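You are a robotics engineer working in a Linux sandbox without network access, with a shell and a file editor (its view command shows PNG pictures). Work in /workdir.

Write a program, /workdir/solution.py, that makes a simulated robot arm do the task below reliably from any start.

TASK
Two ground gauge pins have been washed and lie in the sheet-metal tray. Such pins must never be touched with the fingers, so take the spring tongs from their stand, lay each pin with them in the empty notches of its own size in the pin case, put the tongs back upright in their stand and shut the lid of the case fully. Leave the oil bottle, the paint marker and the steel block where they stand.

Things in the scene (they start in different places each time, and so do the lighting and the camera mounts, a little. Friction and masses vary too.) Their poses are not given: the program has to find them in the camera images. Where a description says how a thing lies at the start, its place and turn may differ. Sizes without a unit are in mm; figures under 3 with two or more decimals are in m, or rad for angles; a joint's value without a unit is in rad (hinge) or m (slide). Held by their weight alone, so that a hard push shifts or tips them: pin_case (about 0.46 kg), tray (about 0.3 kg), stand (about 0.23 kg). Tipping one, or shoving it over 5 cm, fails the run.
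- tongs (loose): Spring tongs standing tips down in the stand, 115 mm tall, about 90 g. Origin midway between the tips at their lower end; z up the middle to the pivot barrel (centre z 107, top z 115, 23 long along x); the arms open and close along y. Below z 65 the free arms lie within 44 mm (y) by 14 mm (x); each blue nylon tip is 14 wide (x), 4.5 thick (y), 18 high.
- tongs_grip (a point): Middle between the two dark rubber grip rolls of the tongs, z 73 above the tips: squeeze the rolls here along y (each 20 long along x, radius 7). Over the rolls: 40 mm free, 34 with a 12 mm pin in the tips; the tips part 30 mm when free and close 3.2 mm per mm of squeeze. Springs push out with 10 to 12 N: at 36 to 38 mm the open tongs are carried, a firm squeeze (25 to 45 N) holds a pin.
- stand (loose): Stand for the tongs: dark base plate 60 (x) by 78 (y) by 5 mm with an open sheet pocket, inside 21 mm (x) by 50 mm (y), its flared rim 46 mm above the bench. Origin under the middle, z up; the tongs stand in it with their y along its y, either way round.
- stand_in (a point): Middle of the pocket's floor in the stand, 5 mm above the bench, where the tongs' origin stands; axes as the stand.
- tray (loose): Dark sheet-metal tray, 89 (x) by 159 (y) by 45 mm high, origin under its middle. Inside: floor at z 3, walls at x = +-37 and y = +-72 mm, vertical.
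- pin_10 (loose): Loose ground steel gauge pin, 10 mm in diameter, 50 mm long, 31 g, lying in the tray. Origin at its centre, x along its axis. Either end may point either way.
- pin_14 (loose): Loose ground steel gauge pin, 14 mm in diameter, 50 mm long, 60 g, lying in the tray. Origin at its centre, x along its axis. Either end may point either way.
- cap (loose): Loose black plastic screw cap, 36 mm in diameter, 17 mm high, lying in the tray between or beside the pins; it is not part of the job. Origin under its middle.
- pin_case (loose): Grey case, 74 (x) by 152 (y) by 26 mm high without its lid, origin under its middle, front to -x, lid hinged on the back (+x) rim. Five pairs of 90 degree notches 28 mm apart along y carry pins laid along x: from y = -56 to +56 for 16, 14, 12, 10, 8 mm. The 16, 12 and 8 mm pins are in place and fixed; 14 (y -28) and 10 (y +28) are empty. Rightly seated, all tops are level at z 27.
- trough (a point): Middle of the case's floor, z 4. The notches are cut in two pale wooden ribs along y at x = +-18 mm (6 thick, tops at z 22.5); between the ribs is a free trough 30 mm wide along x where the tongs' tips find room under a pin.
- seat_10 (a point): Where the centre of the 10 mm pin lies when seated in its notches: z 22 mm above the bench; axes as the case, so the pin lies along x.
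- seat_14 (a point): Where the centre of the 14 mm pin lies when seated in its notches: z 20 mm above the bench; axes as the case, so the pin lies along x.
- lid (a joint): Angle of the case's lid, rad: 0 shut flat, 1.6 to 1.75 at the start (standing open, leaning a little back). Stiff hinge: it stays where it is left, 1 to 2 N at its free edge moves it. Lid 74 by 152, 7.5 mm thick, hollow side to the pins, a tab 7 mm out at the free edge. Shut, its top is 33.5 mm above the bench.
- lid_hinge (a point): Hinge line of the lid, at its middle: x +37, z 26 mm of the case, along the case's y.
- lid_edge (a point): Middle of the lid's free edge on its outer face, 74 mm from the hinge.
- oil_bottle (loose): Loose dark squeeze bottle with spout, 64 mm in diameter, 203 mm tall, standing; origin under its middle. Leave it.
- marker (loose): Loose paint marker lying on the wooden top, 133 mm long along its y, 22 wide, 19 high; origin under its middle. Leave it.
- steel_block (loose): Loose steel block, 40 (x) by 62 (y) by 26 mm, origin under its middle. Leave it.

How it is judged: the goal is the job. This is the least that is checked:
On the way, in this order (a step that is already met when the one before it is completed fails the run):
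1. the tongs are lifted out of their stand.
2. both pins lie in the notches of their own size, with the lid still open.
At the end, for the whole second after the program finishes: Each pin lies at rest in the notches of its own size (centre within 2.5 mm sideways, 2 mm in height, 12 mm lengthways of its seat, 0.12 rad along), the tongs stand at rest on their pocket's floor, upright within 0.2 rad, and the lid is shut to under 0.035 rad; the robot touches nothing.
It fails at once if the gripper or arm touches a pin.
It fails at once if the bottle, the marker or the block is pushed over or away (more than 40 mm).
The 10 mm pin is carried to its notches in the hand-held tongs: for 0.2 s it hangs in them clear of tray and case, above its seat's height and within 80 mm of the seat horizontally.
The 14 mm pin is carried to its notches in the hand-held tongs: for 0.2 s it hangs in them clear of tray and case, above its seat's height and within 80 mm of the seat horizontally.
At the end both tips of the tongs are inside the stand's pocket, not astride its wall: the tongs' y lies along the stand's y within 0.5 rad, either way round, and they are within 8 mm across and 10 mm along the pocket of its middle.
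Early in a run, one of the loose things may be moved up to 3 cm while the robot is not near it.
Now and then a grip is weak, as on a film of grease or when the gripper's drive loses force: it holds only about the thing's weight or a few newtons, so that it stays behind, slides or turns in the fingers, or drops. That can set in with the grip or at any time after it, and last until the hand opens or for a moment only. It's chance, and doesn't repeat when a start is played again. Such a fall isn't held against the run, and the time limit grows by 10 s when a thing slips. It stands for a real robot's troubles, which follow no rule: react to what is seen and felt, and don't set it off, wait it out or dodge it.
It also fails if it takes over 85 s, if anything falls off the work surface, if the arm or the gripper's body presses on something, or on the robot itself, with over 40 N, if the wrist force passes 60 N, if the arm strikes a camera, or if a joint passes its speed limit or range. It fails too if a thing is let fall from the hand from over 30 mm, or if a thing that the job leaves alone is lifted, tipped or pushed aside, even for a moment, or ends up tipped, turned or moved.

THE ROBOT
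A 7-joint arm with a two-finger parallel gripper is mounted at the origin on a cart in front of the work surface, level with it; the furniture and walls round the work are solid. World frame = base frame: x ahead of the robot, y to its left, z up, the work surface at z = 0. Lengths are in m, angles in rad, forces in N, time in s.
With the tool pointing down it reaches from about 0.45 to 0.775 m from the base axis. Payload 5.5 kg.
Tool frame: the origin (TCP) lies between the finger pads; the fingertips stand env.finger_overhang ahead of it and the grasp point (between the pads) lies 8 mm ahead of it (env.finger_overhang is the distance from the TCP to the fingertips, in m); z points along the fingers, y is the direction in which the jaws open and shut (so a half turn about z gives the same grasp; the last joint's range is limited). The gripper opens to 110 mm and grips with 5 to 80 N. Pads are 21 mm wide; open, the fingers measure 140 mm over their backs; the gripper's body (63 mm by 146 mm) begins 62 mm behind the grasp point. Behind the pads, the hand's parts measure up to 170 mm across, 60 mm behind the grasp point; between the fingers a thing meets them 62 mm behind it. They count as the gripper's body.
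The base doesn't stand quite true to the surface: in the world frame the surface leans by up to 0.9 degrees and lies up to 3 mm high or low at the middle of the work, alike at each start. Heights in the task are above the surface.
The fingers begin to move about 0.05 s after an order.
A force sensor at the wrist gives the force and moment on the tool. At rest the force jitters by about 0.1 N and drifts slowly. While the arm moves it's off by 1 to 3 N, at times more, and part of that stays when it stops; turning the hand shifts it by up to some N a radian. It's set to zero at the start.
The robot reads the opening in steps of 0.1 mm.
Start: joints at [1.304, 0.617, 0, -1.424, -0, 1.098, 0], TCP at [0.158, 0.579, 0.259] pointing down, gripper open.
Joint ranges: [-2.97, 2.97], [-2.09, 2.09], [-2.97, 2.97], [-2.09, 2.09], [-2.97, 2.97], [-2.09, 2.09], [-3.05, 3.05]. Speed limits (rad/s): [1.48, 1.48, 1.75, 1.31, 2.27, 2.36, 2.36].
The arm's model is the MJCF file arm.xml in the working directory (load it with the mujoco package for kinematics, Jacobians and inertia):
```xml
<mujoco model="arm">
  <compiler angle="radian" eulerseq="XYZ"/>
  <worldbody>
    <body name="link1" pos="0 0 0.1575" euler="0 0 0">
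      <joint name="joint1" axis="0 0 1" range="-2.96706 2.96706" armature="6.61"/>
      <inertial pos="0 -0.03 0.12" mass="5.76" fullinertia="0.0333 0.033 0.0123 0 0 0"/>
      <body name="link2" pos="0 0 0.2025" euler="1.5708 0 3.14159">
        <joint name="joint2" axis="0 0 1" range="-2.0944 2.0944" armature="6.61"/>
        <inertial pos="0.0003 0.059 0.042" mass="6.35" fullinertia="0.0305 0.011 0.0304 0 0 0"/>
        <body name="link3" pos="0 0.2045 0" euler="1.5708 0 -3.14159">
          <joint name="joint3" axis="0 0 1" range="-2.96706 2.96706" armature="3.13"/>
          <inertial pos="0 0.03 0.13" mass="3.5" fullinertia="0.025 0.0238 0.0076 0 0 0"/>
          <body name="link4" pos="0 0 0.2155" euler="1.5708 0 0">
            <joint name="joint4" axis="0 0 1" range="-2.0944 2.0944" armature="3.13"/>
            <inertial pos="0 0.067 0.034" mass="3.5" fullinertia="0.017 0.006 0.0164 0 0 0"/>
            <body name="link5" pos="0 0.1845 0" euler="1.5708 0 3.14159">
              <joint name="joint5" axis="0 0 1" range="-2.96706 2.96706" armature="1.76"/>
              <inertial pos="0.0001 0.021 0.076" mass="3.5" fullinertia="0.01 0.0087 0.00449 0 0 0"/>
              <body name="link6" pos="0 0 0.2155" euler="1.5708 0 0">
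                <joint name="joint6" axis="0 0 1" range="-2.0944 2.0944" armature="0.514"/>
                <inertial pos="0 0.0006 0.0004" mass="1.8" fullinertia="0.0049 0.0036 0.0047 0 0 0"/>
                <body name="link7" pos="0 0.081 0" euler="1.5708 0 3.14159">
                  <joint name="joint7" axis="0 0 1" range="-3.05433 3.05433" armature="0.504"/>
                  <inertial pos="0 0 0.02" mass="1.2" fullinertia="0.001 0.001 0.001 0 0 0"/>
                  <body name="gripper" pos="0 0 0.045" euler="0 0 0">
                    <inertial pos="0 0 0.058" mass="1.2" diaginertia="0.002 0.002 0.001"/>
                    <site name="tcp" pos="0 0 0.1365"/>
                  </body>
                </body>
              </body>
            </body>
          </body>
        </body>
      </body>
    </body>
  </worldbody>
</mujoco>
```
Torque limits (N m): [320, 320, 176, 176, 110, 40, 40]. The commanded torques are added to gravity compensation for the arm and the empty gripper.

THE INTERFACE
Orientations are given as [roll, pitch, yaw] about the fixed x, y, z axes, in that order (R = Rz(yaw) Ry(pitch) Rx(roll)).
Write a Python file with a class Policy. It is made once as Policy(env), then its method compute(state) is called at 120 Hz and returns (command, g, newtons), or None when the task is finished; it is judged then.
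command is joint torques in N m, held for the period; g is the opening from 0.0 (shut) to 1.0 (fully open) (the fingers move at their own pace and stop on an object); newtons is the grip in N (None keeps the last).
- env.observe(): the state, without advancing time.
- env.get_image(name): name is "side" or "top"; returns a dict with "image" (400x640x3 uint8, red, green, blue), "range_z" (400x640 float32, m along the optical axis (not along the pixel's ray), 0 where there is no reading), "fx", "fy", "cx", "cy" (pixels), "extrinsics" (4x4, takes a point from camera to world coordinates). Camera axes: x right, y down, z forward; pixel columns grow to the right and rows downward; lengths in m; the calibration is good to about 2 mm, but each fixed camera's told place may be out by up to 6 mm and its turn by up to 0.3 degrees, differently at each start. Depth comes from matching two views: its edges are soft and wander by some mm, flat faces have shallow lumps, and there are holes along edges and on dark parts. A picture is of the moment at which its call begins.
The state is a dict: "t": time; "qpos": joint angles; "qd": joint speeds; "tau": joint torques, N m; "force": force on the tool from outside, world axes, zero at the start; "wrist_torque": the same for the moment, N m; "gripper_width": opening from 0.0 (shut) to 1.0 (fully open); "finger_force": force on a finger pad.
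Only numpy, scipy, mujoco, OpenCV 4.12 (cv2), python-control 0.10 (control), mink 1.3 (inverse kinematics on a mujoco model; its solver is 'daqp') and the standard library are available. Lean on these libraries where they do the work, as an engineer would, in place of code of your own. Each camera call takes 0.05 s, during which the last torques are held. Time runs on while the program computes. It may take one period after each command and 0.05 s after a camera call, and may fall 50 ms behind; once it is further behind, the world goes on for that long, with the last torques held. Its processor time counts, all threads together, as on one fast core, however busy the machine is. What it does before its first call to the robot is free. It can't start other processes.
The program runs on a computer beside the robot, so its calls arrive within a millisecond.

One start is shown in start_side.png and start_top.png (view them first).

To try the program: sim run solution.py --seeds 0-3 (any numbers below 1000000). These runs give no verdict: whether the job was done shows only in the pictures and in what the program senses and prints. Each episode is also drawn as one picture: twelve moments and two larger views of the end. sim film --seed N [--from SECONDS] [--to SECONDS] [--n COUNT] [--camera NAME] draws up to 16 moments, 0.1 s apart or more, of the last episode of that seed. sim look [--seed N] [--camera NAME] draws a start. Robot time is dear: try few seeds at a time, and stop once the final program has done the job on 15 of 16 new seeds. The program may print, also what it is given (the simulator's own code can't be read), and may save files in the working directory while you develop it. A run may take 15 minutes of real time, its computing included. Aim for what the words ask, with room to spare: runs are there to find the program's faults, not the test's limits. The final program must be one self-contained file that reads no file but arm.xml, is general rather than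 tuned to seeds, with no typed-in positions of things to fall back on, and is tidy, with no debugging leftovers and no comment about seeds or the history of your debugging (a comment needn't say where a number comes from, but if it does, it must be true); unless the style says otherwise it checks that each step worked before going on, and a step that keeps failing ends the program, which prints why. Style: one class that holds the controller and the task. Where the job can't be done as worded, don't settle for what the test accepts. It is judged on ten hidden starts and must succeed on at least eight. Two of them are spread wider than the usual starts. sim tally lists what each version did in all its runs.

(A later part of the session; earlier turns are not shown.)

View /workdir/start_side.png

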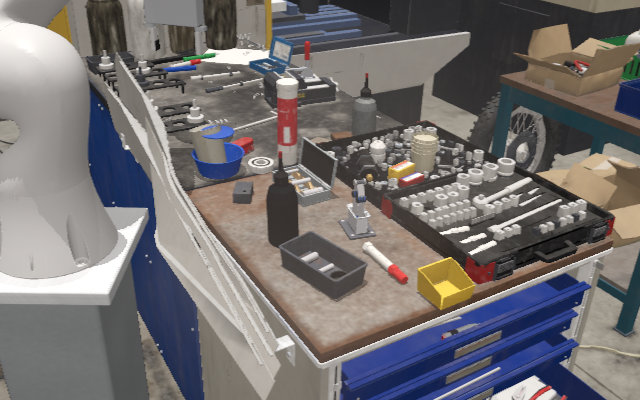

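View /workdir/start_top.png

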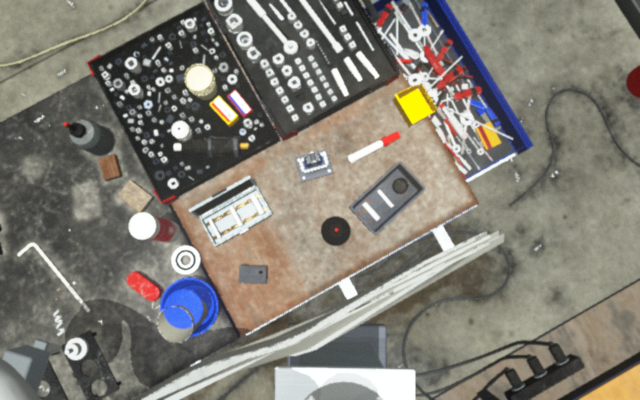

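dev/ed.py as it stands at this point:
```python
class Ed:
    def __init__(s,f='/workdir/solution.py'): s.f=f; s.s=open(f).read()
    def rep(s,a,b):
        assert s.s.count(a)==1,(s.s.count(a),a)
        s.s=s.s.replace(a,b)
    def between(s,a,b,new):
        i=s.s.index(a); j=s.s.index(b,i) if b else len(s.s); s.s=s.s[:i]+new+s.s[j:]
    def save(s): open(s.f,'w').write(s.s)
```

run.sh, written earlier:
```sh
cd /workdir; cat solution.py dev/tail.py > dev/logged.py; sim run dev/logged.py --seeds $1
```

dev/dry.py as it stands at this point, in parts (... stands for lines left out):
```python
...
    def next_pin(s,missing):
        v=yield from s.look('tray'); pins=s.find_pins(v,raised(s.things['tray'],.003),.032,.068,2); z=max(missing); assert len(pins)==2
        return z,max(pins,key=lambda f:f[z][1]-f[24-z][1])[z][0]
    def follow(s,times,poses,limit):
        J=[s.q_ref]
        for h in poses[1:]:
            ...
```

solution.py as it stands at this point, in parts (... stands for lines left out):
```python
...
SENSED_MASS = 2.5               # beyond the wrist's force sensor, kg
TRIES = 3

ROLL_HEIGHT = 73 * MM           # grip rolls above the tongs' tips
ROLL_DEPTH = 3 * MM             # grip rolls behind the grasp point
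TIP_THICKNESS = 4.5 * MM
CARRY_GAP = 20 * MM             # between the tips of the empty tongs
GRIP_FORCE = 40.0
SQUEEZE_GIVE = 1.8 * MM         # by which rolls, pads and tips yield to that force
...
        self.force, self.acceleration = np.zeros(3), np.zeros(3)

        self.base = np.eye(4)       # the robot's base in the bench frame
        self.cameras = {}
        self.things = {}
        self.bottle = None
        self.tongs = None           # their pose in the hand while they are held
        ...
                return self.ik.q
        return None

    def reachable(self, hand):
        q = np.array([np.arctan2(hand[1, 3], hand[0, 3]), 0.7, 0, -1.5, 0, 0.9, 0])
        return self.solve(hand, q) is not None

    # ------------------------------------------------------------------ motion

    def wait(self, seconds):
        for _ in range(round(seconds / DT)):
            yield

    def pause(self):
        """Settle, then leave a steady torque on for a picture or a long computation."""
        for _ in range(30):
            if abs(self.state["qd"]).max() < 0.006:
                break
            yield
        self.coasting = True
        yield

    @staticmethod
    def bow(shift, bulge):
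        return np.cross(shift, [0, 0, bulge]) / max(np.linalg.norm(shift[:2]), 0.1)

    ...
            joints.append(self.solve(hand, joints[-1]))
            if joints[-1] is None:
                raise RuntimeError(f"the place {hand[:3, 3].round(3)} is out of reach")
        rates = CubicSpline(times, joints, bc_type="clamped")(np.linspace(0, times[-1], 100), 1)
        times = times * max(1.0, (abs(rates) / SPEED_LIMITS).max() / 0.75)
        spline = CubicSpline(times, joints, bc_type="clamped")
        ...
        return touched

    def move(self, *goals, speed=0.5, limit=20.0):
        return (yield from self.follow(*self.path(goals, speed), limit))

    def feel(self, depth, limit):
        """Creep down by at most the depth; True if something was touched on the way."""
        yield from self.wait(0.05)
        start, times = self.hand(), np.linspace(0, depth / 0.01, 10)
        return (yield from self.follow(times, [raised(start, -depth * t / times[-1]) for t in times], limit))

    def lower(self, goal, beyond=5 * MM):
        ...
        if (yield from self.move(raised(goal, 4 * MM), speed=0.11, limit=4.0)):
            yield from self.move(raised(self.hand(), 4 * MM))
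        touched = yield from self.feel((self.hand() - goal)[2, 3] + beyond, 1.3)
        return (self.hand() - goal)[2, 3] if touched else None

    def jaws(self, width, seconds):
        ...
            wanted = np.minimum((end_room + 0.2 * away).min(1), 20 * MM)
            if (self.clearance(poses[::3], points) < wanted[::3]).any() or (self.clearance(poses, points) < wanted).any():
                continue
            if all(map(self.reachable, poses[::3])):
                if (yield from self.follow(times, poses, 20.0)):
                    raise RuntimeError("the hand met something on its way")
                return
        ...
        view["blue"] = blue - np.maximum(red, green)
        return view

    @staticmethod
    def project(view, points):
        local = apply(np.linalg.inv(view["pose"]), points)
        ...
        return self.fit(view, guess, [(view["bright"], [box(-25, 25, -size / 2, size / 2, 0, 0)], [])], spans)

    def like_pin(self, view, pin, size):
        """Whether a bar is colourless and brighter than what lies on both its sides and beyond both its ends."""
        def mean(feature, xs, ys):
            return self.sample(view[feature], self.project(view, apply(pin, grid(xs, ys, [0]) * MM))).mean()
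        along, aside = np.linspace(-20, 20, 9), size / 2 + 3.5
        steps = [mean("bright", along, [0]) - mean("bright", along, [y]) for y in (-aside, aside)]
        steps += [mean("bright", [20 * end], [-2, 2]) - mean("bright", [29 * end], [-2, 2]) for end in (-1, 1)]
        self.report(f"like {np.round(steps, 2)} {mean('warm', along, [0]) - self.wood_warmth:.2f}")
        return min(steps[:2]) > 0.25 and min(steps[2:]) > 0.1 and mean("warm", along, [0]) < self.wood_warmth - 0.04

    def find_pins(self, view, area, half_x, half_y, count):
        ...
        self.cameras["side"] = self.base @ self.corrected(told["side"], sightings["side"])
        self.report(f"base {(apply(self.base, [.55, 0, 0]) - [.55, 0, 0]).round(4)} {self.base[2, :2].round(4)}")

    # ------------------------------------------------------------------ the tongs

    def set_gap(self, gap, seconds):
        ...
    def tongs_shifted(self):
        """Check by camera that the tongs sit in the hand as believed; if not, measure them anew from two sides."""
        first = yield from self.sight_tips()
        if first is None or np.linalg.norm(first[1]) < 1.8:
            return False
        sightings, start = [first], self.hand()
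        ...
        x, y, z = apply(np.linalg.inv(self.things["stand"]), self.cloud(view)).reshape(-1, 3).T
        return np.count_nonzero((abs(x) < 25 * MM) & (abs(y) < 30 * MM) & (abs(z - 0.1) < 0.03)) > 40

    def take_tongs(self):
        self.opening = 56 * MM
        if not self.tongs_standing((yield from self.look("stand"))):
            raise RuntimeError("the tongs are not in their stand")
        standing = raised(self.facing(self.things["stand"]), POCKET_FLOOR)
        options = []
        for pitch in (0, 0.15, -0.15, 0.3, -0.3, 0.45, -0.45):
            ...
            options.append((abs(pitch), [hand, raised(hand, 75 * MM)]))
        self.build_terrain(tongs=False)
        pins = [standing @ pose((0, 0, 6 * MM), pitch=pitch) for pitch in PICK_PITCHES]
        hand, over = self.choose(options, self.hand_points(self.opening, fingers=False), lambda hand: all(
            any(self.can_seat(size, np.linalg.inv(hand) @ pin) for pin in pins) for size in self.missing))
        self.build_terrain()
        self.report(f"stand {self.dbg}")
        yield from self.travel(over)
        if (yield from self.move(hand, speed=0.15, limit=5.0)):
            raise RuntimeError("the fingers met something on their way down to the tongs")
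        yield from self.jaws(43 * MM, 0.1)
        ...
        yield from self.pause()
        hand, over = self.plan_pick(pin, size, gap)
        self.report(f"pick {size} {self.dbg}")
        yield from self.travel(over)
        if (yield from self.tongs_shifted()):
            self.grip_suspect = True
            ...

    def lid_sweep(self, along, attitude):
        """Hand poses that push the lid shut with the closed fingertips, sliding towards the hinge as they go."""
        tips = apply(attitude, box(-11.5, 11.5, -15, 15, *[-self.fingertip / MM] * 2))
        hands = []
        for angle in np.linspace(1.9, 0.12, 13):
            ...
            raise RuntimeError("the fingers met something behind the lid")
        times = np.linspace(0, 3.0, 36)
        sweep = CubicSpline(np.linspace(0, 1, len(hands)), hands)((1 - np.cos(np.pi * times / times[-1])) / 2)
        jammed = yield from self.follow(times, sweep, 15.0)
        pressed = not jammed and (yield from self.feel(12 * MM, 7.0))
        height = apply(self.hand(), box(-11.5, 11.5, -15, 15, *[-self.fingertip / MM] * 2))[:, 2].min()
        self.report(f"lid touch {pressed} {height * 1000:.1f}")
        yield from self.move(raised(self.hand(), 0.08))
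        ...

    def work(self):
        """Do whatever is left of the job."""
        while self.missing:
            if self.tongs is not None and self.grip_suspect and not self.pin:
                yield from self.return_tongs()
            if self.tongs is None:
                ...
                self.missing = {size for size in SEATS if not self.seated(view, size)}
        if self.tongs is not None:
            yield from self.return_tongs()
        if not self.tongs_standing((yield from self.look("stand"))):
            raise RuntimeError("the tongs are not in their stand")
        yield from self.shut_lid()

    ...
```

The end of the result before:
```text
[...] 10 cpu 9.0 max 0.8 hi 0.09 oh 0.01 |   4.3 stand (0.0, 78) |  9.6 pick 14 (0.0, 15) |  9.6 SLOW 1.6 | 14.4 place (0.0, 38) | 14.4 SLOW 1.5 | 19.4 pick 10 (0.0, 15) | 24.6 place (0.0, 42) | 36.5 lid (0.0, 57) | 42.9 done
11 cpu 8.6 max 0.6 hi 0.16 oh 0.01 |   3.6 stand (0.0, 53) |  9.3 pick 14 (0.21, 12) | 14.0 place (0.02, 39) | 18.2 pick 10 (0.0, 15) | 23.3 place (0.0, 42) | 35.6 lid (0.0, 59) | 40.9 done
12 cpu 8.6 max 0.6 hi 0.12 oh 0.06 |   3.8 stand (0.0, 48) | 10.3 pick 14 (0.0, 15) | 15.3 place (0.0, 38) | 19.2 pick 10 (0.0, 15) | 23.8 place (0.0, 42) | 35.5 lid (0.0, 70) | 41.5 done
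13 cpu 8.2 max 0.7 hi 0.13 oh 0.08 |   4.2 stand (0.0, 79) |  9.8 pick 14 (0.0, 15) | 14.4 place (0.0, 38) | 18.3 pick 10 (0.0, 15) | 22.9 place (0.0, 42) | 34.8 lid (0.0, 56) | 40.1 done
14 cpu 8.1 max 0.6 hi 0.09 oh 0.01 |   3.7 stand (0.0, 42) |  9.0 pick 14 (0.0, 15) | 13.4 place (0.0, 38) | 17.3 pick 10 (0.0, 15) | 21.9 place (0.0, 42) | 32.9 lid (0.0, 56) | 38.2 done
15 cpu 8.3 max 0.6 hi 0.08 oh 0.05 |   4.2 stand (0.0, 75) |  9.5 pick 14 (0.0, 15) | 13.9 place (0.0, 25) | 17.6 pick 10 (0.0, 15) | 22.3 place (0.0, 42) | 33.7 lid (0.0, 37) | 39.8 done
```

```bash
cd /workdir/dev; cat > e4.py <<'E'
from ed import *
e=Ed()
e.between('    def reachable','    # ------------------------------------------------------------------ motion','''    def reachable(self, hand):
        """Whether the hand can be at a pose with some range to spare in every joint."""
        q = self.solve(hand, np.array([np.arctan2(hand[1, 3], hand[0, 3]), 0.7, 0, -1.5, 0, 0.9, 0]))
        return q is not None and abs(q[:, None] - self.model.jnt_range).min() > 0.04

    def trace(self, poses):
        """Joint angles along hand poses that begin at the present one; None if any is out of reach."""
        joints = [self.q_ref]
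        for hand in poses[1:]:
            joints.append(self.solve(hand, joints[-1]))
            if joints[-1] is None:
                return None
        return joints

''')
e.between('    def follow(','        rates = Cubic','''    def follow(self, times, joints, limit):
        """Track a timed joint path, slowed to suit the speed limits; True if a force above the limit ended it."""
        if joints is None:
            raise RuntimeError("a move leads out of the arm's reach")
''')
e.rep('''        return (yield from self.follow(*self.path(goals, speed), limit))''','''        times, poses = self.path(goals, speed)
        return (yield from self.follow(times, self.trace(poses), limit))''')
e.rep('[raised(start, -depth * t / times[-1]) for t in times]','self.trace([raised(start, -depth * t / times[-1]) for t in times])')
e.rep('''            if all(map(self.reachable, poses[::3])):
                if (yield from self.follow(times, poses, 20.0)):''','''            joints = self.trace(poses)
            if joints is not None:
                if (yield from self.follow(times, joints, 20.0)):''')
e.rep('self.follow(times, sweep, 15.0)','self.follow(times, self.trace(sweep), 15.0)')
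e.save()
e=Ed('dry.py')
e.between('    def follow','        r=Cubic','''    def follow(s,times,J,limit):
        if J is None: raise RuntimeError('unreachable')
        poses=np.array([s.hand(q) for q in J])
''')
e.save()
E
python e4.py; cd ..; OMP_NUM_THREADS=1 python dev/dry.py | cut -c1-260 > /tmp/dry.txt; cat /tmp/dry.txt; grep -c done /tmp/dry.txt
```

```text
0 cpu 8.6 max 0.6 hi 0.09 oh 0.01 |   3.6 stand (0.0, 79) |  8.9 pick 14 (0.0, 15) | 13.2 place (0.0, 38) | 17.0 pick 10 (0.0, 15) | 21.6 place (0.0, 42) | 32.9 lid (0.0, 67) | 38.4 done
1 cpu 9.2 max 0.6 hi 0.15 oh 0.00 |   3.6 stand (0.0, 57) |  9.0 pick 14 (0.0, 15) | 13.8 place (0.0, 38) | 18.2 pick 10 (0.0, 15) | 23.5 place (0.0, 42) | 36.3 lid (0.0, 54) | 41.8 done
2 cpu 9.3 max 0.8 hi 0.15 oh 0.03 |   3.7 stand (0.0, 79) |  9.4 pick 14 (0.0, 15) | 13.9 place (0.0, 38) | 18.1 pick 10 (0.0, 15) | 23.2 place (0.0, 42) | 34.3 lid (0.0, 32) | 40.2 done
3 cpu 9.3 max 0.8 hi 0.15 oh 0.02 |   3.7 stand (0.15, 15) |  8.9 pick 14 (0.12, 15) | 13.5 place (0.0, 39) | 17.6 pick 10 (0.12, 15) | 22.7 place (0.0, 43) | 33.2 lid (0.1, 60) | 38.7 done
4 cpu 7.5 max 0.5 hi 0.16 oh 0.04 |   3.5 stand (0.0, 29) |  9.1 pick 14 (0.0, 15) | 13.6 place (0.0, 38) | 17.2 pick 10 (0.0, 15) | 21.7 place (0.0, 42) | 33.2 lid (0.0, 56) | 38.7 done
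5 cpu 9.0 max 0.6 hi 0.15 oh 0.02 |   4.1 stand (0.0, 79) |  9.7 pick 14 (0.0, 15) | 14.2 place (0.0, 24) | 18.5 pick 10 (0.0, 15) | 23.7 place (0.0, 42) | 35.7 lid (0.0, 24) | 41.6 done
6 cpu 9.7 max 0.7 hi 0.15 oh 0.03 |   3.7 stand (0.0, 21) | 10.2 pick 14 (0.0, 15) | 15.9 place (0.12, 32) | 20.5 pick 10 (0.0, 15) | 25.3 place (0.06, 39) | 36.9 lid (0.36, 17) | 43.4 done
7 cpu 8.4 max 0.6 hi 0.16 oh 0.00 |   3.9 stand (0.0, 50) | 10.0 pick 14 (0.0, 15) | 14.6 place (0.0, 38) | 18.4 pick 10 (0.0, 15) | 23.0 place (0.0, 42) | 34.8 lid (0.0, 76) | 41.1 done
8 cpu 8.1 max 0.7 hi 0.15 oh 0.03 |   3.8 stand (0.0, 79) |  9.1 pick 14 (0.0, 15) | 13.8 place (0.18, 19) | 18.4 pick 10 (0.0, 15) | 23.6 place (0.0, 42) | 35.1 lid (0.18, 45) | 40.7 done
9 cpu 8.7 max 0.8 hi 0.15 oh 0.06 |   3.9 stand (0.0, 57) |  9.0 pick 14 (0.0, 15) | 13.4 place (0.0, 38) | 18.1 pick 10 (0.0, 15) | 23.4 place (0.0, 42) | 35.1 lid (0.0, 59) | 40.4 done
10 cpu 7.9 max 0.7 hi 0.09 oh 0.01 |   4.3 stand (0.0, 78) |  9.6 pick 14 (0.0, 15) |  9.6 SLOW 1.6 | 14.4 place (0.0, 38) | 14.4 SLOW 1.5 | 19.4 pick 10 (0.0, 15) | 24.6 place (0.0, 42) | 36.5 lid (0.0, 57) | 42.9 done
11 cpu 8.7 max 0.5 hi 0.16 oh 0.01 |   3.6 stand (0.0, 53) |  9.3 pick 14 (0.21, 12) | 14.0 place (0.02, 39) | 18.2 pick 10 (0.0, 15) | 23.3 place (0.0, 42) | 35.6 lid (0.0, 59) | 40.9 done
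12 cpu 8.1 max 0.6 hi 0.12 oh 0.06 |   3.8 stand (0.0, 48) | 10.3 pick 14 (0.0, 15) | 15.3 place (0.0, 38) | 19.2 pick 10 (0.0, 15) | 23.8 place (0.0, 42) | 35.5 lid (0.0, 70) | 41.5 done
13 cpu 7.4 max 0.7 hi 0.13 oh 0.08 |   4.2 stand (0.0, 79) |  9.8 pick 14 (0.0, 15) | 14.4 place (0.0, 38) | 18.3 pick 10 (0.0, 15) | 22.9 place (0.0, 42) | 34.8 lid (0.0, 56) | 40.1 done
14 cpu 7.5 max 0.6 hi 0.09 oh 0.01 |   3.7 stand (0.0, 42) |  9.0 pick 14 (0.0, 15) | 13.4 place (0.0, 38) | 17.3 pick 10 (0.0, 15) | 21.9 place (0.0, 42) | 32.9 lid (0.0, 56) | 38.2 done
15 cpu 7.9 max 0.5 hi 0.08 oh 0.05 |   4.2 stand (0.0, 75) |  9.5 pick 14 (0.0, 15) | 13.9 place (0.0, 25) | 17.6 pick 10 (0.0, 15) | 22.3 place (0.0, 42) | 33.7 lid (0.0, 37) | 39.8 done
16
```

```bash
cd /workdir; rm data/run_0.3* data/run_0.41464.pkl data/run_0.41551.pkl; sh dev/run.sh 2,4,5,6 2>&1 | sed 's/np.float64//g; s/array//'
```

```text
seed 2: ran (30.46 s, 0.97 s of it while the program computed)
  peaks (forces smoothed over 0.04 s; joint_speed as a share of its limit): {'wrist_N': 8.75, 'joint_speed': 0.75}
  printed:
      2.9 s  top (([-1.22, -2.56]), 0.5, (-2.5))
      3.0 s  side (([-0.11, -2.11]), 0.32, (3.9))
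      4.3 s  top (([ 0.89, -2.44]), 0.28, (1.2))
      4.3 s  side (([ 0.67, -2.11]), 0.47, (2.5))
      4.3 s  base [0.0044 0.0003 0.0048] [-0.0019  0.0051]
      4.4 s  stand (0.15, 15)
      9.0 s  tips [ 0.1 -2. ] 0.80
     10.2 s  tips [ 0.  -1.8] 0.67
     11.5 s  the tongs have shifted in the hand by [1.  0.1 4.4] mm
     12.0 s  like [0.72 0.69 0.17 0.7 ] -0.09
     12.0 s  like [0.63 0.69 0.58 0.62] -0.09
     12.4 s  pick 14 (0.12, 11)
     13.7 s  tips [-0.4  0.1] 0.67
     15.4 s  floor touch 0.004861972323142491
     15.4 s  the tongs met something above the floor; trying again
     15.6 s  w 37.7 F 10.7 None
     18.5 s  like [0.7  0.73 0.59 0.68] -0.09
     18.5 s  like [0.64 0.69 0.6  0.62] -0.09
     18.9 s  pick 14 (0.12, 11)
     20.5 s  tips [-0.4  0.2] 0.68
     22.2 s  floor touch 0.0048619889204048194
     22.2 s  the tongs met something above the floor; trying again
     22.4 s  w 37.7 F 10.8 None
     25.4 s  like [0.69 0.75 0.59 0.71] -0.09
     25.4 s  like [0.64 0.69 0.61 0.62] -0.09
     25.8 s  pick 14 (0.12, 11)
     27.4 s  tips [-0.4  0.2] 0.69
     29.1 s  floor touch 0.0047774822748632845
     29.1 s  giving up: the tongs met something above the floor
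    tag 0.39960
seed 4: ran (51.33 s, 1.62 s of it while the program computed)
  peaks (forces smoothed over 0.04 s; joint_speed as a share of its limit): {'wrist_N': 6.67, 'joint_speed': 0.75}
  printed:
      3.1 s  top (([-0.56,  2.67]), 0.49, (3.4))
      3.2 s  side (([-1.33,  0.11]), 0.3, (-5.0))
      4.5 s  top (([1.22, 3.89]), 0.34, (3.3))
      4.5 s  side (([-1.11,  0.89]), 0.43, (-5.6))
      4.5 s  base [-0.0069 -0.0001  0.0034] [-0.0005  0.0074]
      4.6 s  stand (0.0, 21)
      9.4 s  tips [-0.9 -1.6] 0.55
     11.2 s  like [0.73 0.75 0.79 0.64] -0.11
     11.2 s  like [0.71 0.71 0.62 0.76] -0.10
     11.6 s  pick 14 (0.0, 15)
     13.7 s  tips [-0.8 -1.7] 0.64
     14.8 s  tips [-0.6 -1.4] 0.46
     15.8 s  the tongs have shifted in the hand by [-1.3  0.5  3.8] mm
     15.8 s  the tongs slide in the hand; trying again
     16.0 s  w 37.7 F 10.8 None
     18.0 s  tips [-0.2 -0.1] 0.51
     19.2 s  stand touch 0.0036584861682249087
     22.1 s  stand (0.0, 21)
     26.6 s  tips [-0.2 -2.1] 0.53
     27.7 s  tips [ 0.6 -1.6] 0.46
     28.8 s  the tongs have shifted in the hand by [-1.6 -0.5  5.3] mm
     30.5 s  like [0.73 0.75 0.79 0.64] -0.11
     30.5 s  like [0.71 0.71 0.63 0.74] -0.10
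     30.9 s  pick 14 (0.0, 9)
     33.0 s  tips [0.4 0.3] 0.62
     34.7 s  floor touch 0.005190191381861664
     34.7 s  the tongs met something above the floor; trying again
     34.9 s  w 37.7 F 10.5 None
     38.2 s  like [0.66 0.68 0.61 0.68] -0.11
     38.2 s  like [0.69 0.71 0.76 0.6 ] -0.11
     38.6 s  pick 14 (0.0, 9)
     40.6 s  tips [0.3 0.3] 0.61
     42.3 s  floor touch 0.005274100076983257
     42.3 s  the tongs met something above the floor; trying again
     42.5 s  w 37.7 F 10.6 None
     45.9 s  like [0.67 0.68 0.59 0.73] -0.11
     45.9 s  like [0.68 0.71 0.76 0.6 ] -0.11
     46.3 s  pick 14 (0.0, 9)
     48.3 s  tips [0.3 0.3] 0.60
     50.0 s  floor touch 0.0052741000769836455
     50.0 s  giving up: the tongs met something above the floor
    tag 0.41551
seed 5: ran (31.39 s, 1.53 s of it while the program computed)
  peaks (forces smoothed over 0.04 s; joint_speed as a share of its limit): {'wrist_N': 6.77, 'joint_speed': 0.75}
  printed:
      3.3 s  top (([0.44, 0.22]), 0.52, (1.6))
      3.4 s  side (([-1.89, -2.44]), 0.27, (-2.2))
      4.8 s  top (([1.56, 1.22]), 0.36, (6.3))
      4.8 s  side (([-2., -2.]), 0.45, (-2.5))
      4.8 s  base [-0.0017 -0.0016  0.0056] [0.     0.0098]
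      5.4 s  stand (0.0, 79)
     10.0 s  tips [-0.2 -2.2] 0.63
     11.1 s  tips [-0.4 -1.9] 0.48
     12.2 s  the tongs have shifted in the hand by [-0.4  0.8  4.5] mm
     13.2 s  like [0.79 0.8  0.69 0.83] -0.11
     13.2 s  like [0.66 0.73 0.72 0.63] -0.11
     13.6 s  pick 14 (0.0, 10)
     15.0 s  tips [-0.7 -0.1] 0.66
     16.7 s  floor touch 0.004292239186191635
     16.7 s  the tongs met something above the floor; trying again
     16.9 s  w 37.7 F 10.6 None
     19.8 s  like [0.71 0.72 0.63 0.79] -0.12
     19.8 s  like [0.69 0.71 0.7  0.55] -0.11
     20.2 s  pick 14 (0.0, 10)
     21.7 s  tips [-0.7  0. ] 0.63
     23.4 s  floor touch 0.004292243944649915
     23.4 s  the tongs met something above the floor; trying again
     23.6 s  w 37.7 F 10.7 None
     26.5 s  like [0.71 0.72 0.64 0.79] -0.12
     26.5 s  like [0.7  0.71 0.7  0.54] -0.11
     26.8 s  pick 14 (0.0, 10)
     28.3 s  tips [-0.7 -0.1] 0.62
     30.1 s  floor touch 0.004292243936442022
     30.1 s  giving up: the tongs met something above the floor
    tag 0.38993
seed 6: ran (43.75 s, 1.43 s of it while the program computed)
  peaks (forces smoothed over 0.04 s; joint_speed as a share of its limit): {'wrist_N': 7.43, 'joint_speed': 0.75}
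  printed:
      2.8 s  top (([0.44, 0.22]), 0.44, (0.2))
      2.8 s  side (([ 1.11, -1.44]), 0.21, (1.6))
      4.3 s  top (([ 1.11, -0.44]), 0.34, (-4.2))
      4.4 s  side (([ 1.89, -1.89]), 0.4, (1.6))
      4.4 s  base [ 0.     -0.0021  0.0012] [-0.0044  0.0089]
      4.5 s  stand (0.0, 29)
      9.1 s  tips [ 0.4 -0.9] 0.72
     10.2 s  like [0.68 0.7  0.82 0.57] -0.10
     10.2 s  like [0.6  0.62 0.71 0.67] -0.10
     10.6 s  pick 14 (0.0, 15)
     11.8 s  tips [ 0.4 -0.8] 0.70
     13.6 s  floor touch -0.00033308365296297326
     14.5 s  held 14.1 F 40.0
     15.2 s  place (0.0, 38)
     16.6 s  tips [ 0.8 -0.9] 0.73
     17.8 s  seat touch -6.4814595218676274e-09
     18.9 s  like [0.59 0.6  0.64 0.66] -0.10
     19.3 s  pick 10 (0.0, 15)
     20.6 s  tips [ 0.3 -0.9] 0.65
     22.3 s  floor touch -0.0005835140167991942
     23.3 s  held 9.9 F 40.0
     24.0 s  place (0.0, 42)
     25.6 s  tips [ 0.8 -1. ] 0.81
     26.8 s  seat touch 8.348521665685338e-05
     29.2 s  seat 10 [0.   0.01] [0.12 0.14 0.12 0.14]
     29.2 s  seat 14 [0.01 0.01] [0.13 0.14 0.14 0.14]
     32.1 s  tips [ 0.4 -0.9] 0.74
     33.7 s  stand touch -0.0002496712462982664
     36.7 s  lid (0.0, 39)
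     41.9 s  lid touch True 36.3
     42.5 s  done
    tag 0.39771
seed 2 drawn, picture: /workdir/pics/film_31_2.png
seed 4 drawn, picture: /workdir/pics/film_31_4.png
seed 5 drawn, picture: /workdir/pics/film_31_5.png
seed 6 drawn, picture: /workdir/pics/film_31_6.png
4 run
```

```bash
cd /workdir/dev; cat > e5.py <<'E'
from ed import *
e=Ed()
e.rep('''ROLL_HEIGHT =''','''TONGS_HEIGHT = 115 * MM
ROLL_HEIGHT =''')
e.rep('''        self.cameras = {}
''','''        self.cameras, self.told = {}, {}    # their poses in the bench frame, and as told in the base frame
        self.sightings = {"top": [], "side": []}
        self.levelled = False       # whether the bench's height has been felt yet
''')
e.between('''    @staticmethod
    def corrected''','    # ------------------------------------------------------------------ the tongs','''    def corrected(self, name, extra=lambda camera: []):
        """A camera's most likely pose in the base frame, given its told pose and its sightings of the hand."""
        def moved(p):
            return self.told[name] @ pose(p[:3], *p[3:])

        def residuals(p):
            places, seen = map(np.array, zip(*self.sightings[name]))
            errors = apply(np.linalg.inv(moved(p)), places) - seen
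            across = errors[:, :2] - seen[:, :2] / seen[:, 2:] * errors[:, 2:]
            return np.r_[across.ravel() / (0.7 * MM), errors[:, 2] / (4 * MM), p[:3] / (3.5 * MM), p[3:] / 0.003,
                         extra(moved(p))]

        return moved(least_squares(residuals, np.zeros(6), x_scale=MM).x)

    def tie(self, place, height, doubt):
        """Tie bench and cameras to the robot, given the height in the base frame of one place in the bench frame."""
        local = apply(np.linalg.inv(self.cameras["top"]), place)
        top = self.corrected("top", lambda camera: (apply(camera, local)[2] - height) / doubt)
        self.base = self.cameras["top"] @ np.linalg.inv(top)
        self.cameras["side"] = self.base @ self.corrected("side")
        self.report(f"base {(apply(self.base, [.55, 0, 0]) - [.55, 0, 0]).round(4)} {self.base[2, :2].round(4)}")

    def calibrate(self):
        """Show the tilted hand to both cameras at either end of the work."""
        self.opening = 40 * MM
        bearings = [np.arctan2(*self.things[name][1::-1, 3]) for name in ("case", "tray")]
        for bearing in (*bearings, np.mean(bearings)):
            yield from self.travel(pose(yaw=bearing) @ pose((0.66, 0, 0.26), pitch=-0.63))
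            for name, found in self.sightings.items():
                yield from self.pause()
                view = self.picture(name)
                self.told[name], sighting = view["extrinsics"], self.sight_hand(view)
                self.report(f"{name} {self.dbg}")
                if sighting:
                    found.append(sighting)
            if len(self.sightings["top"]) >= 2 and self.sightings["side"]:
                return self.tie(self.middle, 0.0, 2 * MM)
        raise RuntimeError("the cameras do not find the hand")

    def fingertips(self):
        """Corners of the shut fingers' end, in the hand frame."""
        return box(-11, 11, -15, 15, *[-self.fingertip / MM] * 2)

    def level(self, grasp):
        """Touch the top of the standing tongs with the shut fingers, to learn the bench's true height."""
        top = apply(self.things["stand"], [0, 0, POCKET_FLOOR + TONGS_HEIGHT])
        corners = apply(grasp, self.fingertips())
        lowest = corners[corners[:, 2] < corners[:, 2].min() + 0.1 * MM].mean(0)
        hand = pose(top - lowest) @ grasp
        self.opening = 0.0
        yield from self.travel(raised(hand, 22 * MM))
        height = yield from self.lower(raised(hand, 3 * MM), 11 * MM)
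        if height is None or abs(height + 3 * MM) > 8 * MM:
            raise RuntimeError("the top of the tongs is not where it should be")
        self.tie(top, apply(np.linalg.inv(self.base), top)[2] + height + 3 * MM, 0.2 * MM)
        self.levelled = True
        yield from self.move(raised(self.hand(), 8 * MM))

''')
e.rep('''        self.opening = 56 * MM
        if not self.tongs_standing((yield from self.look("stand"))):
            raise RuntimeError("the tongs are not in their stand")
        standing''','''        if not self.tongs_standing((yield from self.look("stand"))):
            raise RuntimeError("the tongs are not in their stand")
        standing''')
e.rep('self.hand_points(self.opening, fingers=False), lambda','self.hand_points(OPEN, fingers=False), lambda')
e.rep('''        yield from self.travel(over)
        if (yield from self.move(hand, speed=0.15, limit=5.0)):''','''        if self.levelled:
            yield from self.travel(over)
        else:
            yield from self.level(hand)
        yield from self.jaws(OPEN, 0.15)
        if (yield from self.move(raised(hand, (self.hand() - hand)[2, 3]), hand, speed=0.15, limit=5.0)):''')
e.s=e.s.replace('56 * MM','OPEN')
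e.rep('CARRY_GAP =','OPEN = 56 * MM                  # between the jaws as they pass over the tongs\nCARRY_GAP =')
e.rep('apply(attitude, box(-11.5, 11.5, -15, 15, *[-self.fingertip / MM] * 2))','apply(attitude, self.fingertips())')
e.rep('apply(self.hand(), box(-11.5, 11.5, -15, 15, *[-self.fingertip / MM] * 2))','apply(self.hand(), self.fingertips())')
e.rep('''        self.report(f"like {np.round(steps, 2)} {mean('warm', along, [0]) - self.wood_warmth:.2f}")
''','')
e.rep('min(steps[2:]) > 0.1','max(steps[2:]) > 0.25')
e.rep('lies on both its sides and beyond both its ends','lies on both its sides and beyond an end')
e.rep('''        return (self.hand() - goal)[2, 3] if touched else None''','''        return round((self.hand() - goal)[2, 3], 4) if touched else None''')
e.save()
E
python e5.py; cd ..; OMP_NUM_THREADS=1 python dev/dry.py '[3,6,8,11]' | cut -c1-260;  sh dev/run.sh 2,4,5,7 2>&1 | sed 's/np.float64//g; s/array//'
```

```text
3 cpu 11.3 max 0.9 hi 0.15 oh 0.02 |   3.7 stand (0.15, 15) | 10.2 pick 14 (0.12, 15) | 14.7 place (0.0, 39) | 18.8 pick 10 (0.12, 15) | 23.9 place (0.0, 43) | 34.4 lid (0.1, 60) | 39.9 done
6 cpu 8.2 max 0.6 hi 0.15 oh 0.03 |   3.7 stand (0.0, 21) | 11.4 pick 14 (0.0, 15) | 17.1 place (0.12, 32) | 21.7 pick 10 (0.0, 15) | 26.5 place (0.12, 37) | 38.2 lid (0.36, 17) | 44.7 done
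8 cpu 10.0 max 0.8 hi 0.15 oh 0.03 |   3.8 stand (0.0, 79) | 10.3 pick 14 (0.0, 15) | 14.9 place (0.18, 19) | 19.6 pick 10 (0.0, 15) | 24.7 place (0.0, 42) | 36.2 lid (0.18, 45) | 41.9 done
11 cpu 7.4 max 0.6 hi 0.16 oh 0.01 |   3.6 stand (0.0, 53) | 10.4 pick 14 (0.21, 12) | 15.1 place (0.02, 39) | 19.4 pick 10 (0.0, 15) | 24.4 place (0.0, 42) | 36.7 lid (0.0, 59) | 42.1 done
seed 2: ran (45.33 s, 2.17 s of it while the program computed)
  peaks (forces smoothed over 0.04 s; joint_speed as a share of its limit): {'wrist_N': 7.53, 'joint_speed': 0.74}
  printed:
      3.3 s  top (([-1.22, -2.56]), 0.5, (-2.3))
      3.4 s  side (([-0.11, -2.11]), 0.32, (4.2))
      4.7 s  top (([-0.44, -2.44]), 0.28, (-1.8))
      4.7 s  side (([ 0.67, -2.11]), 0.47, (2.3))
      4.7 s  base [0.0051 0.0016 0.0014] [-0.0018  0.0056]
      4.8 s  stand (0.15, 15)
      7.7 s  base [0.0049 0.0016 0.0024] [-0.0019  0.0057]
     11.2 s  tips [ 0.3 -1.2] 0.81
     12.3 s  pick 14 (0.12, 15)
     13.9 s  tips [ 0.4 -0.9] 0.70
     15.6 s  floor touch 0.0002
     16.6 s  held 14.1 F 40.0
     17.2 s  place (0.0, 39)
     18.8 s  tips [ 0.4 -1.4] 0.70
     20.0 s  seat touch -0.0002
     21.6 s  pick 10 (0.12, 15)
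     23.2 s  tips [ 0.4 -1.1] 0.68
     24.9 s  floor touch -0.0
     25.9 s  held 9.9 F 40.0
     26.5 s  place (0.0, 43)
     28.5 s  tips [ 0.4 -1.4] 0.81
     29.7 s  seat touch -0.0004
     31.8 s  seat 10 [ 0.01 -0.  ] [0.13 0.14 0.15 0.15]
     31.8 s  seat 14 [0.01 0.  ] [0.18 0.14 0.18 0.14]
     33.7 s  tips [ 0.3 -1.2] 0.81
     35.3 s  stand touch -0.0002
     38.2 s  lid (0.0, 49)
     43.5 s  lid touch True 36.7
     44.0 s  done
    tag 0.39960
seed 4: ran (63.61 s, 2.07 s of it while the program computed)
  peaks (forces smoothed over 0.04 s; joint_speed as a share of its limit): {'wrist_N': 8.54, 'joint_speed': 0.75}
  printed:
      2.9 s  top (([-0.56,  2.67]), 0.49, (1.2))
      3.0 s  side (([-1.33,  0.11]), 0.3, (-3.4))
      4.2 s  top (([1.22, 3.89]), 0.33, (1.9))
      4.3 s  side (([-1.11,  0.89]), 0.43, (-5.5))
      4.3 s  base [-0.0066 -0.0003  0.0022] [-0.0003  0.0073]
      4.4 s  stand (0.0, 21)
      7.4 s  base [-0.0066 -0.0003  0.0017] [-0.0004  0.0073]
     10.8 s  tips [-0.9 -0.8] 0.56
     13.0 s  pick 14 (0.0, 15)
     15.1 s  tips [-0.7 -0.7] 0.65
     16.8 s  floor touch -0.0002
     17.8 s  held 14.1 F 40.0
     19.0 s  place (0.0, 38)
     20.4 s  tips [-1.1 -1.4] 0.64
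     20.4 s  the tongs have shifted in the hand by [-2.2  0.3  3.6] mm
     21.5 s  seat touch 0.0037
     25.5 s  tips [-0.1  0.3] 0.54
     26.8 s  stand touch 0.0034
     29.6 s  stand (0.0, 21)
     34.7 s  tips [ 0.1 -1.3] 0.53
     36.9 s  pick 10 (0.0, 15)
     39.4 s  tips [-0.1 -0.9] 0.55
     41.1 s  floor touch -0.0002
     42.1 s  held 9.9 F 40.0
     42.8 s  place (0.0, 42)
     44.6 s  tips [ 0.  -1.7] 0.58
     45.7 s  seat touch 0.0005
     47.8 s  seat 10 [0. 0.] [0.09 0.13 0.11 0.14]
     47.8 s  seat 14 [0.01 0.01] [0.15 0.13 0.13 0.13]
     50.8 s  tips [ 0.  -1.3] 0.55
     52.4 s  stand touch -0.0002
     55.3 s  lid (0.18, 15)
     61.7 s  lid touch True 36.0
     62.3 s  done
    tag 0.41551
seed 5: ran (48.48 s, 2.24 s of it while the program computed)
  peaks (forces smoothed over 0.04 s; joint_speed as a share of its limit): {'wrist_N': 7.73, 'joint_speed': 0.75}
  printed:
      3.3 s  top (([0.44, 0.22]), 0.52, (5.6))
      3.4 s  side (([-1.89, -2.44]), 0.26, (-1.4))
      4.7 s  top (([1.56, 1.22]), 0.36, (5.0))
      4.8 s  side (([-2., -2.]), 0.45, (-2.7))
      4.8 s  base [-0.0011 -0.0019  0.0027] [0.0003 0.0091]
      5.4 s  stand (0.0, 79)
      8.1 s  base [-0.001  -0.0018  0.0017] [-0.      0.0094]
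     11.4 s  tips [ 0.1 -0.7] 0.63
     12.9 s  pick 14 (0.0, 15)
     14.3 s  tips [-0.9 -0.4] 0.64
     16.0 s  floor touch -0.0004
     17.0 s  held 14.1 F 40.0
     17.7 s  place (0.0, 24)
     20.7 s  seat touch 0.0009
     22.4 s  pick 10 (0.0, 15)
     24.4 s  tips [-0.2 -0.4] 0.54
     26.1 s  floor touch -0.0006
     27.1 s  held 9.9 F 40.0
     27.8 s  place (0.0, 42)
     31.2 s  seat touch 0.0008
     34.1 s  seat 10 [0.01 0.01] [0.14 0.16 0.13 0.14]
     34.1 s  seat 14 [0.02 0.01] [0.16 0.16 0.16 0.17]
     36.6 s  tips [ 0.2 -0.6] 0.66
     38.2 s  stand touch -0.0002
     41.0 s  lid (0.0, 24)
     46.6 s  lid touch True 36.2
     47.2 s  done
    tag 0.38993
seed 7: ran (47.76 s, 1.58 s of it while the program computed)
  peaks (forces smoothed over 0.04 s; joint_speed as a share of its limit): {'wrist_N': 7.6, 'joint_speed': 0.75}
  printed:
      2.8 s  top (([-0.33, -0.11]), 0.51, (-1.9))
      2.8 s  side (([-2.22, -0.67]), 0.2, (1.8))
      4.5 s  top (([ 0.44, -0.89]), 0.36, (-0.3))
      4.6 s  side (([-2.44, -1.11]), 0.41, (1.8))
      4.6 s  base [ 0.0008 -0.0003 -0.0003] [-0.0071  0.0048]
      4.6 s  stand (0.0, 50)
      8.1 s  base [ 0.0005 -0.0003  0.0016] [-0.0072  0.0046]
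     11.4 s  tips [-0.8 -0.9] 0.56
     13.0 s  pick 14 (0.0, 15)
     14.5 s  tips [-0.2 -0.9] 0.63
     16.1 s  floor touch 0.0005
     17.1 s  held 14.1 F 40.0
     17.8 s  place (0.0, 38)
     19.2 s  tips [-0.6 -0.9] 0.67
     20.4 s  seat touch -0.0001
     22.1 s  pick 10 (0.0, 15)
     23.6 s  tips [-0.8 -0.7] 0.64
     25.2 s  floor touch 0.0004
     26.2 s  held 9.9 F 40.0
     26.9 s  place (0.0, 42)
     28.7 s  tips [-0.7 -1.2] 0.68
     29.9 s  seat touch -0.0003
     32.4 s  seat 10 [0.01 0.01] [0.12 0.14 0.13 0.14]
     32.4 s  seat 14 [0.01 0.01] [0.15 0.14 0.16 0.16]
     35.4 s  tips [-0.8 -0.8] 0.57
     37.0 s  stand touch -0.0002
     39.8 s  lid (0.0, 74)
     45.9 s  lid touch True 35.9
     46.5 s  done
    tag 0.41464
seed 2 drawn, picture: /workdir/pics/film_35_2.png
seed 4 drawn, picture: /workdir/pics/film_35_4.png
seed 5 drawn, picture: /workdir/pics/film_35_5.png
seed 7 drawn, picture: /workdir/pics/film_35_7.png
4 run
```

```bash
cd /workdir/dev; cat > e6.py <<'E'
from ed import *
e=Ed()
e.rep('TONGS_HEIGHT = 115 * MM\n','')
e.between('    def level(self','    # ------------------------------------------------------------------ the tongs','''    def level(self):
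        """Touch bare wood near the stand with the shut fingers, to learn the bench's true height."""
        self.opening = 0.0
        chart = self.chart((yield from self.look("stand")))
        bare = cv2.distanceTransform(np.uint8((chart[..., 1] > 0.5) & (chart[..., 0] < 0.01)), cv2.DIST_L2, 3) * CELL
        options = []
        for place in self.things["stand"][:2, 3] + grid(*[np.arange(-0.24, 0.25, 0.02)] * 2):
            if bare[self.cell(place)[::-1]] > 35 * MM:
                hand = pose((*place, self.fingertip), np.arctan2(place[1], place[0]))
                options.append((np.linalg.norm(place - self.things["stand"][:2, 3]), [hand, raised(hand, 0.03)]))
        hand, over = self.choose(options, self.hand_points(OPEN, fingers=False))
        yield from self.travel(over)
        height = yield from self.lower(raised(hand, 2 * MM), 10 * MM)
        if height is None or abs(height + 2 * MM) > 8 * MM:
            raise RuntimeError("the bench is not where it should be")
        place = hand[:3, 3] * [1, 1, 0]
        self.tie(place, apply(np.linalg.inv(self.base), place)[2] + height + 2 * MM, 0.2 * MM)
        self.levelled = True
        yield from self.move(over)

''')
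e.rep('''        if self.levelled:
            yield from self.travel(over)
        else:
            yield from self.level(hand)
        yield from self.jaws(OPEN, 0.15)
        if (yield from self.move(raised(hand, (self.hand() - hand)[2, 3]), hand, speed=0.15, limit=5.0)):''','''        yield from self.travel(over)
        if (yield from self.move(hand, speed=0.15, limit=5.0)):''')
e.rep('''    def take_tongs(self):
''','''    def take_tongs(self):
        self.opening = OPEN
''')
e.rep('''        while self.missing:
''','''        if not self.levelled:
            yield from self.level()
        while self.missing:
''')
e.rep('np.linalg.norm(first[1]) < 1.8','np.linalg.norm(first[1]) < 2.2')
e.save()
E
python e6.py; cd ..; OMP_NUM_THREADS=1 python dev/dry.py | cut -c1-260; python - <<'E'
import pickle,glob,numpy as np
for f in glob.glob('/workdir/data/run_*'):
    L=pickle.load(open(f,'rb'))['L']; k=(L[:,8]<38)&(L[:,8]>20)&(L[:,7]<38.5); k=np.convolve(k,np.ones(21),'same')>20.5
    print(f,L[k,9].min(),k.sum()/120)
E
```

View /workdir/pics/film_35_4.png

```text
0 cpu 7.5 max 0.5 hi 0.09 oh 0.01 |   7.7 stand (0.0, 79) | 12.8 pick 14 (0.0, 15) | 17.2 place (0.0, 38) | 20.9 pick 10 (0.0, 15) | 25.6 place (0.0, 42) | 36.8 lid (0.0, 67) | 42.4 done
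1 cpu 9.7 max 0.6 hi 0.15 oh 0.00 |   8.0 stand (0.0, 57) | 13.4 pick 14 (0.0, 15) | 18.2 place (0.0, 38) | 22.6 pick 10 (0.0, 15) | 27.9 place (0.0, 42) | 40.7 lid (0.0, 55) | 46.2 done
2 cpu 7.4 max 0.8 hi 0.15 oh 0.03 |   7.6 stand (0.0, 79) | 13.1 pick 14 (0.0, 15) | 17.6 place (0.0, 38) | 21.8 pick 10 (0.0, 15) | 26.9 place (0.0, 42) | 38.0 lid (0.0, 31) | 43.9 done
3 cpu 8.7 max 0.8 hi 0.15 oh 0.02 |   7.8 stand (0.15, 15) | 12.9 pick 14 (0.12, 15) | 17.4 place (0.0, 39) | 21.6 pick 10 (0.12, 15) | 26.6 place (0.0, 43) | 37.2 lid (0.1, 60) | 42.6 done
4 cpu 6.2 max 0.4 hi 0.16 oh 0.04 |   7.6 stand (0.0, 29) | 13.2 pick 14 (0.0, 15) | 17.7 place (0.0, 38) | 21.4 pick 10 (0.0, 15) | 25.8 place (0.0, 42) | 37.4 lid (0.0, 56) | 42.8 done
5 cpu 6.4 max 0.5 hi 0.15 oh 0.02 |   8.3 stand (0.0, 79) | 14.0 pick 14 (0.0, 15) | 18.6 place (0.0, 24) | 22.8 pick 10 (0.0, 15) | 28.0 place (0.0, 42) | 40.0 lid (0.0, 24) | 45.9 done
6 cpu 8.1 max 0.6 hi 0.15 oh 0.03 |   7.7 stand (0.0, 20) | 14.0 pick 14 (0.0, 15) | 19.7 place (0.12, 32) | 24.3 pick 10 (0.0, 15) | 29.1 place (0.06, 39) | 40.7 lid (0.36, 17) | 47.2 done
7 cpu 6.6 max 0.5 hi 0.16 oh 0.00 |   7.6 stand (0.0, 50) | 13.6 pick 14 (0.0, 15) | 18.2 place (0.0, 38) | 22.0 pick 10 (0.0, 15) | 26.7 place (0.0, 42) | 38.4 lid (0.0, 76) | 44.7 done
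8 cpu 7.5 max 0.6 hi 0.15 oh 0.03 |   7.6 stand (0.0, 79) | 12.8 pick 14 (0.0, 15) | 17.4 place (0.18, 19) | 22.0 pick 10 (0.0, 15) | 27.2 place (0.0, 42) | 38.7 lid (0.18, 45) | 44.4 done
9 cpu 6.3 max 0.4 hi 0.15 oh 0.06 |   8.3 stand (0.0, 57) | 13.5 pick 14 (0.0, 15) | 18.0 place (0.0, 38) | 22.7 pick 10 (0.0, 15) | 28.0 place (0.0, 42) | 39.6 lid (0.1, 34) | 44.9 done
10 cpu 6.5 max 0.5 hi 0.09 oh 0.01 |   8.1 stand (0.0, 77) | 13.4 pick 14 (0.0, 15) | 13.4 SLOW 1.6 | 18.3 place (0.0, 38) | 18.3 SLOW 1.5 | 23.2 pick 10 (0.0, 15) | 28.4 place (0.0, 42) | 40.4 lid (0.0, 57) | 46.7 done
11 cpu 7.2 max 0.5 hi 0.16 oh 0.01 |   7.5 stand (0.0, 54) | 13.0 pick 14 (0.21, 12) | 17.7 place (0.02, 39) | 22.0 pick 10 (0.0, 15) | 27.0 place (0.0, 42) | 39.3 lid (0.0, 59) | 44.7 done
12 cpu 7.3 max 0.5 hi 0.12 oh 0.06 |   7.6 stand (0.0, 48) | 14.0 pick 14 (0.0, 15) | 18.9 place (0.0, 38) | 22.8 pick 10 (0.0, 15) | 27.4 place (0.0, 42) | 39.1 lid (0.0, 71) | 45.1 done
13 cpu 6.6 max 0.6 hi 0.13 oh 0.08 |   8.5 stand (0.0, 79) | 14.0 pick 14 (0.0, 15) | 18.6 place (0.0, 38) | 22.6 pick 10 (0.0, 15) | 27.1 place (0.0, 42) | 39.0 lid (0.0, 53) | 44.3 done
14 cpu 8.0 max 0.6 hi 0.09 oh 0.01 |   7.4 stand (0.0, 42) | 12.5 pick 14 (0.0, 15) | 17.0 place (0.0, 38) | 20.9 pick 10 (0.0, 15) | 25.5 place (0.0, 42) | 36.5 lid (0.0, 57) | 41.8 done
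15 cpu 5.7 max 0.4 hi 0.08 oh 0.05 |   7.5 stand (0.0, 74) | 12.8 pick 14 (0.0, 15) | 17.1 place (0.0, 25) | 20.9 pick 10 (0.0, 15) | 25.5 place (0.0, 42) | 37.0 lid (0.0, 38) | 43.1 done
/workdir/data/run_0.41332.pkl 10.692624896764755 21.641666666666666
/workdir/data/run_0.41551.pkl 10.680343508720398 34.325
/workdir/data/run_0.38993.pkl 10.718057602643967 26.533333333333335
/workdir/data/run_0.41464.pkl 10.236418694257736 25.616666666666667
/workdir/data/run_0.39960.pkl 10.720736235380173 23.916666666666668
/workdir/data/run_0.39771.pkl 10.527327060699463 24.675
```

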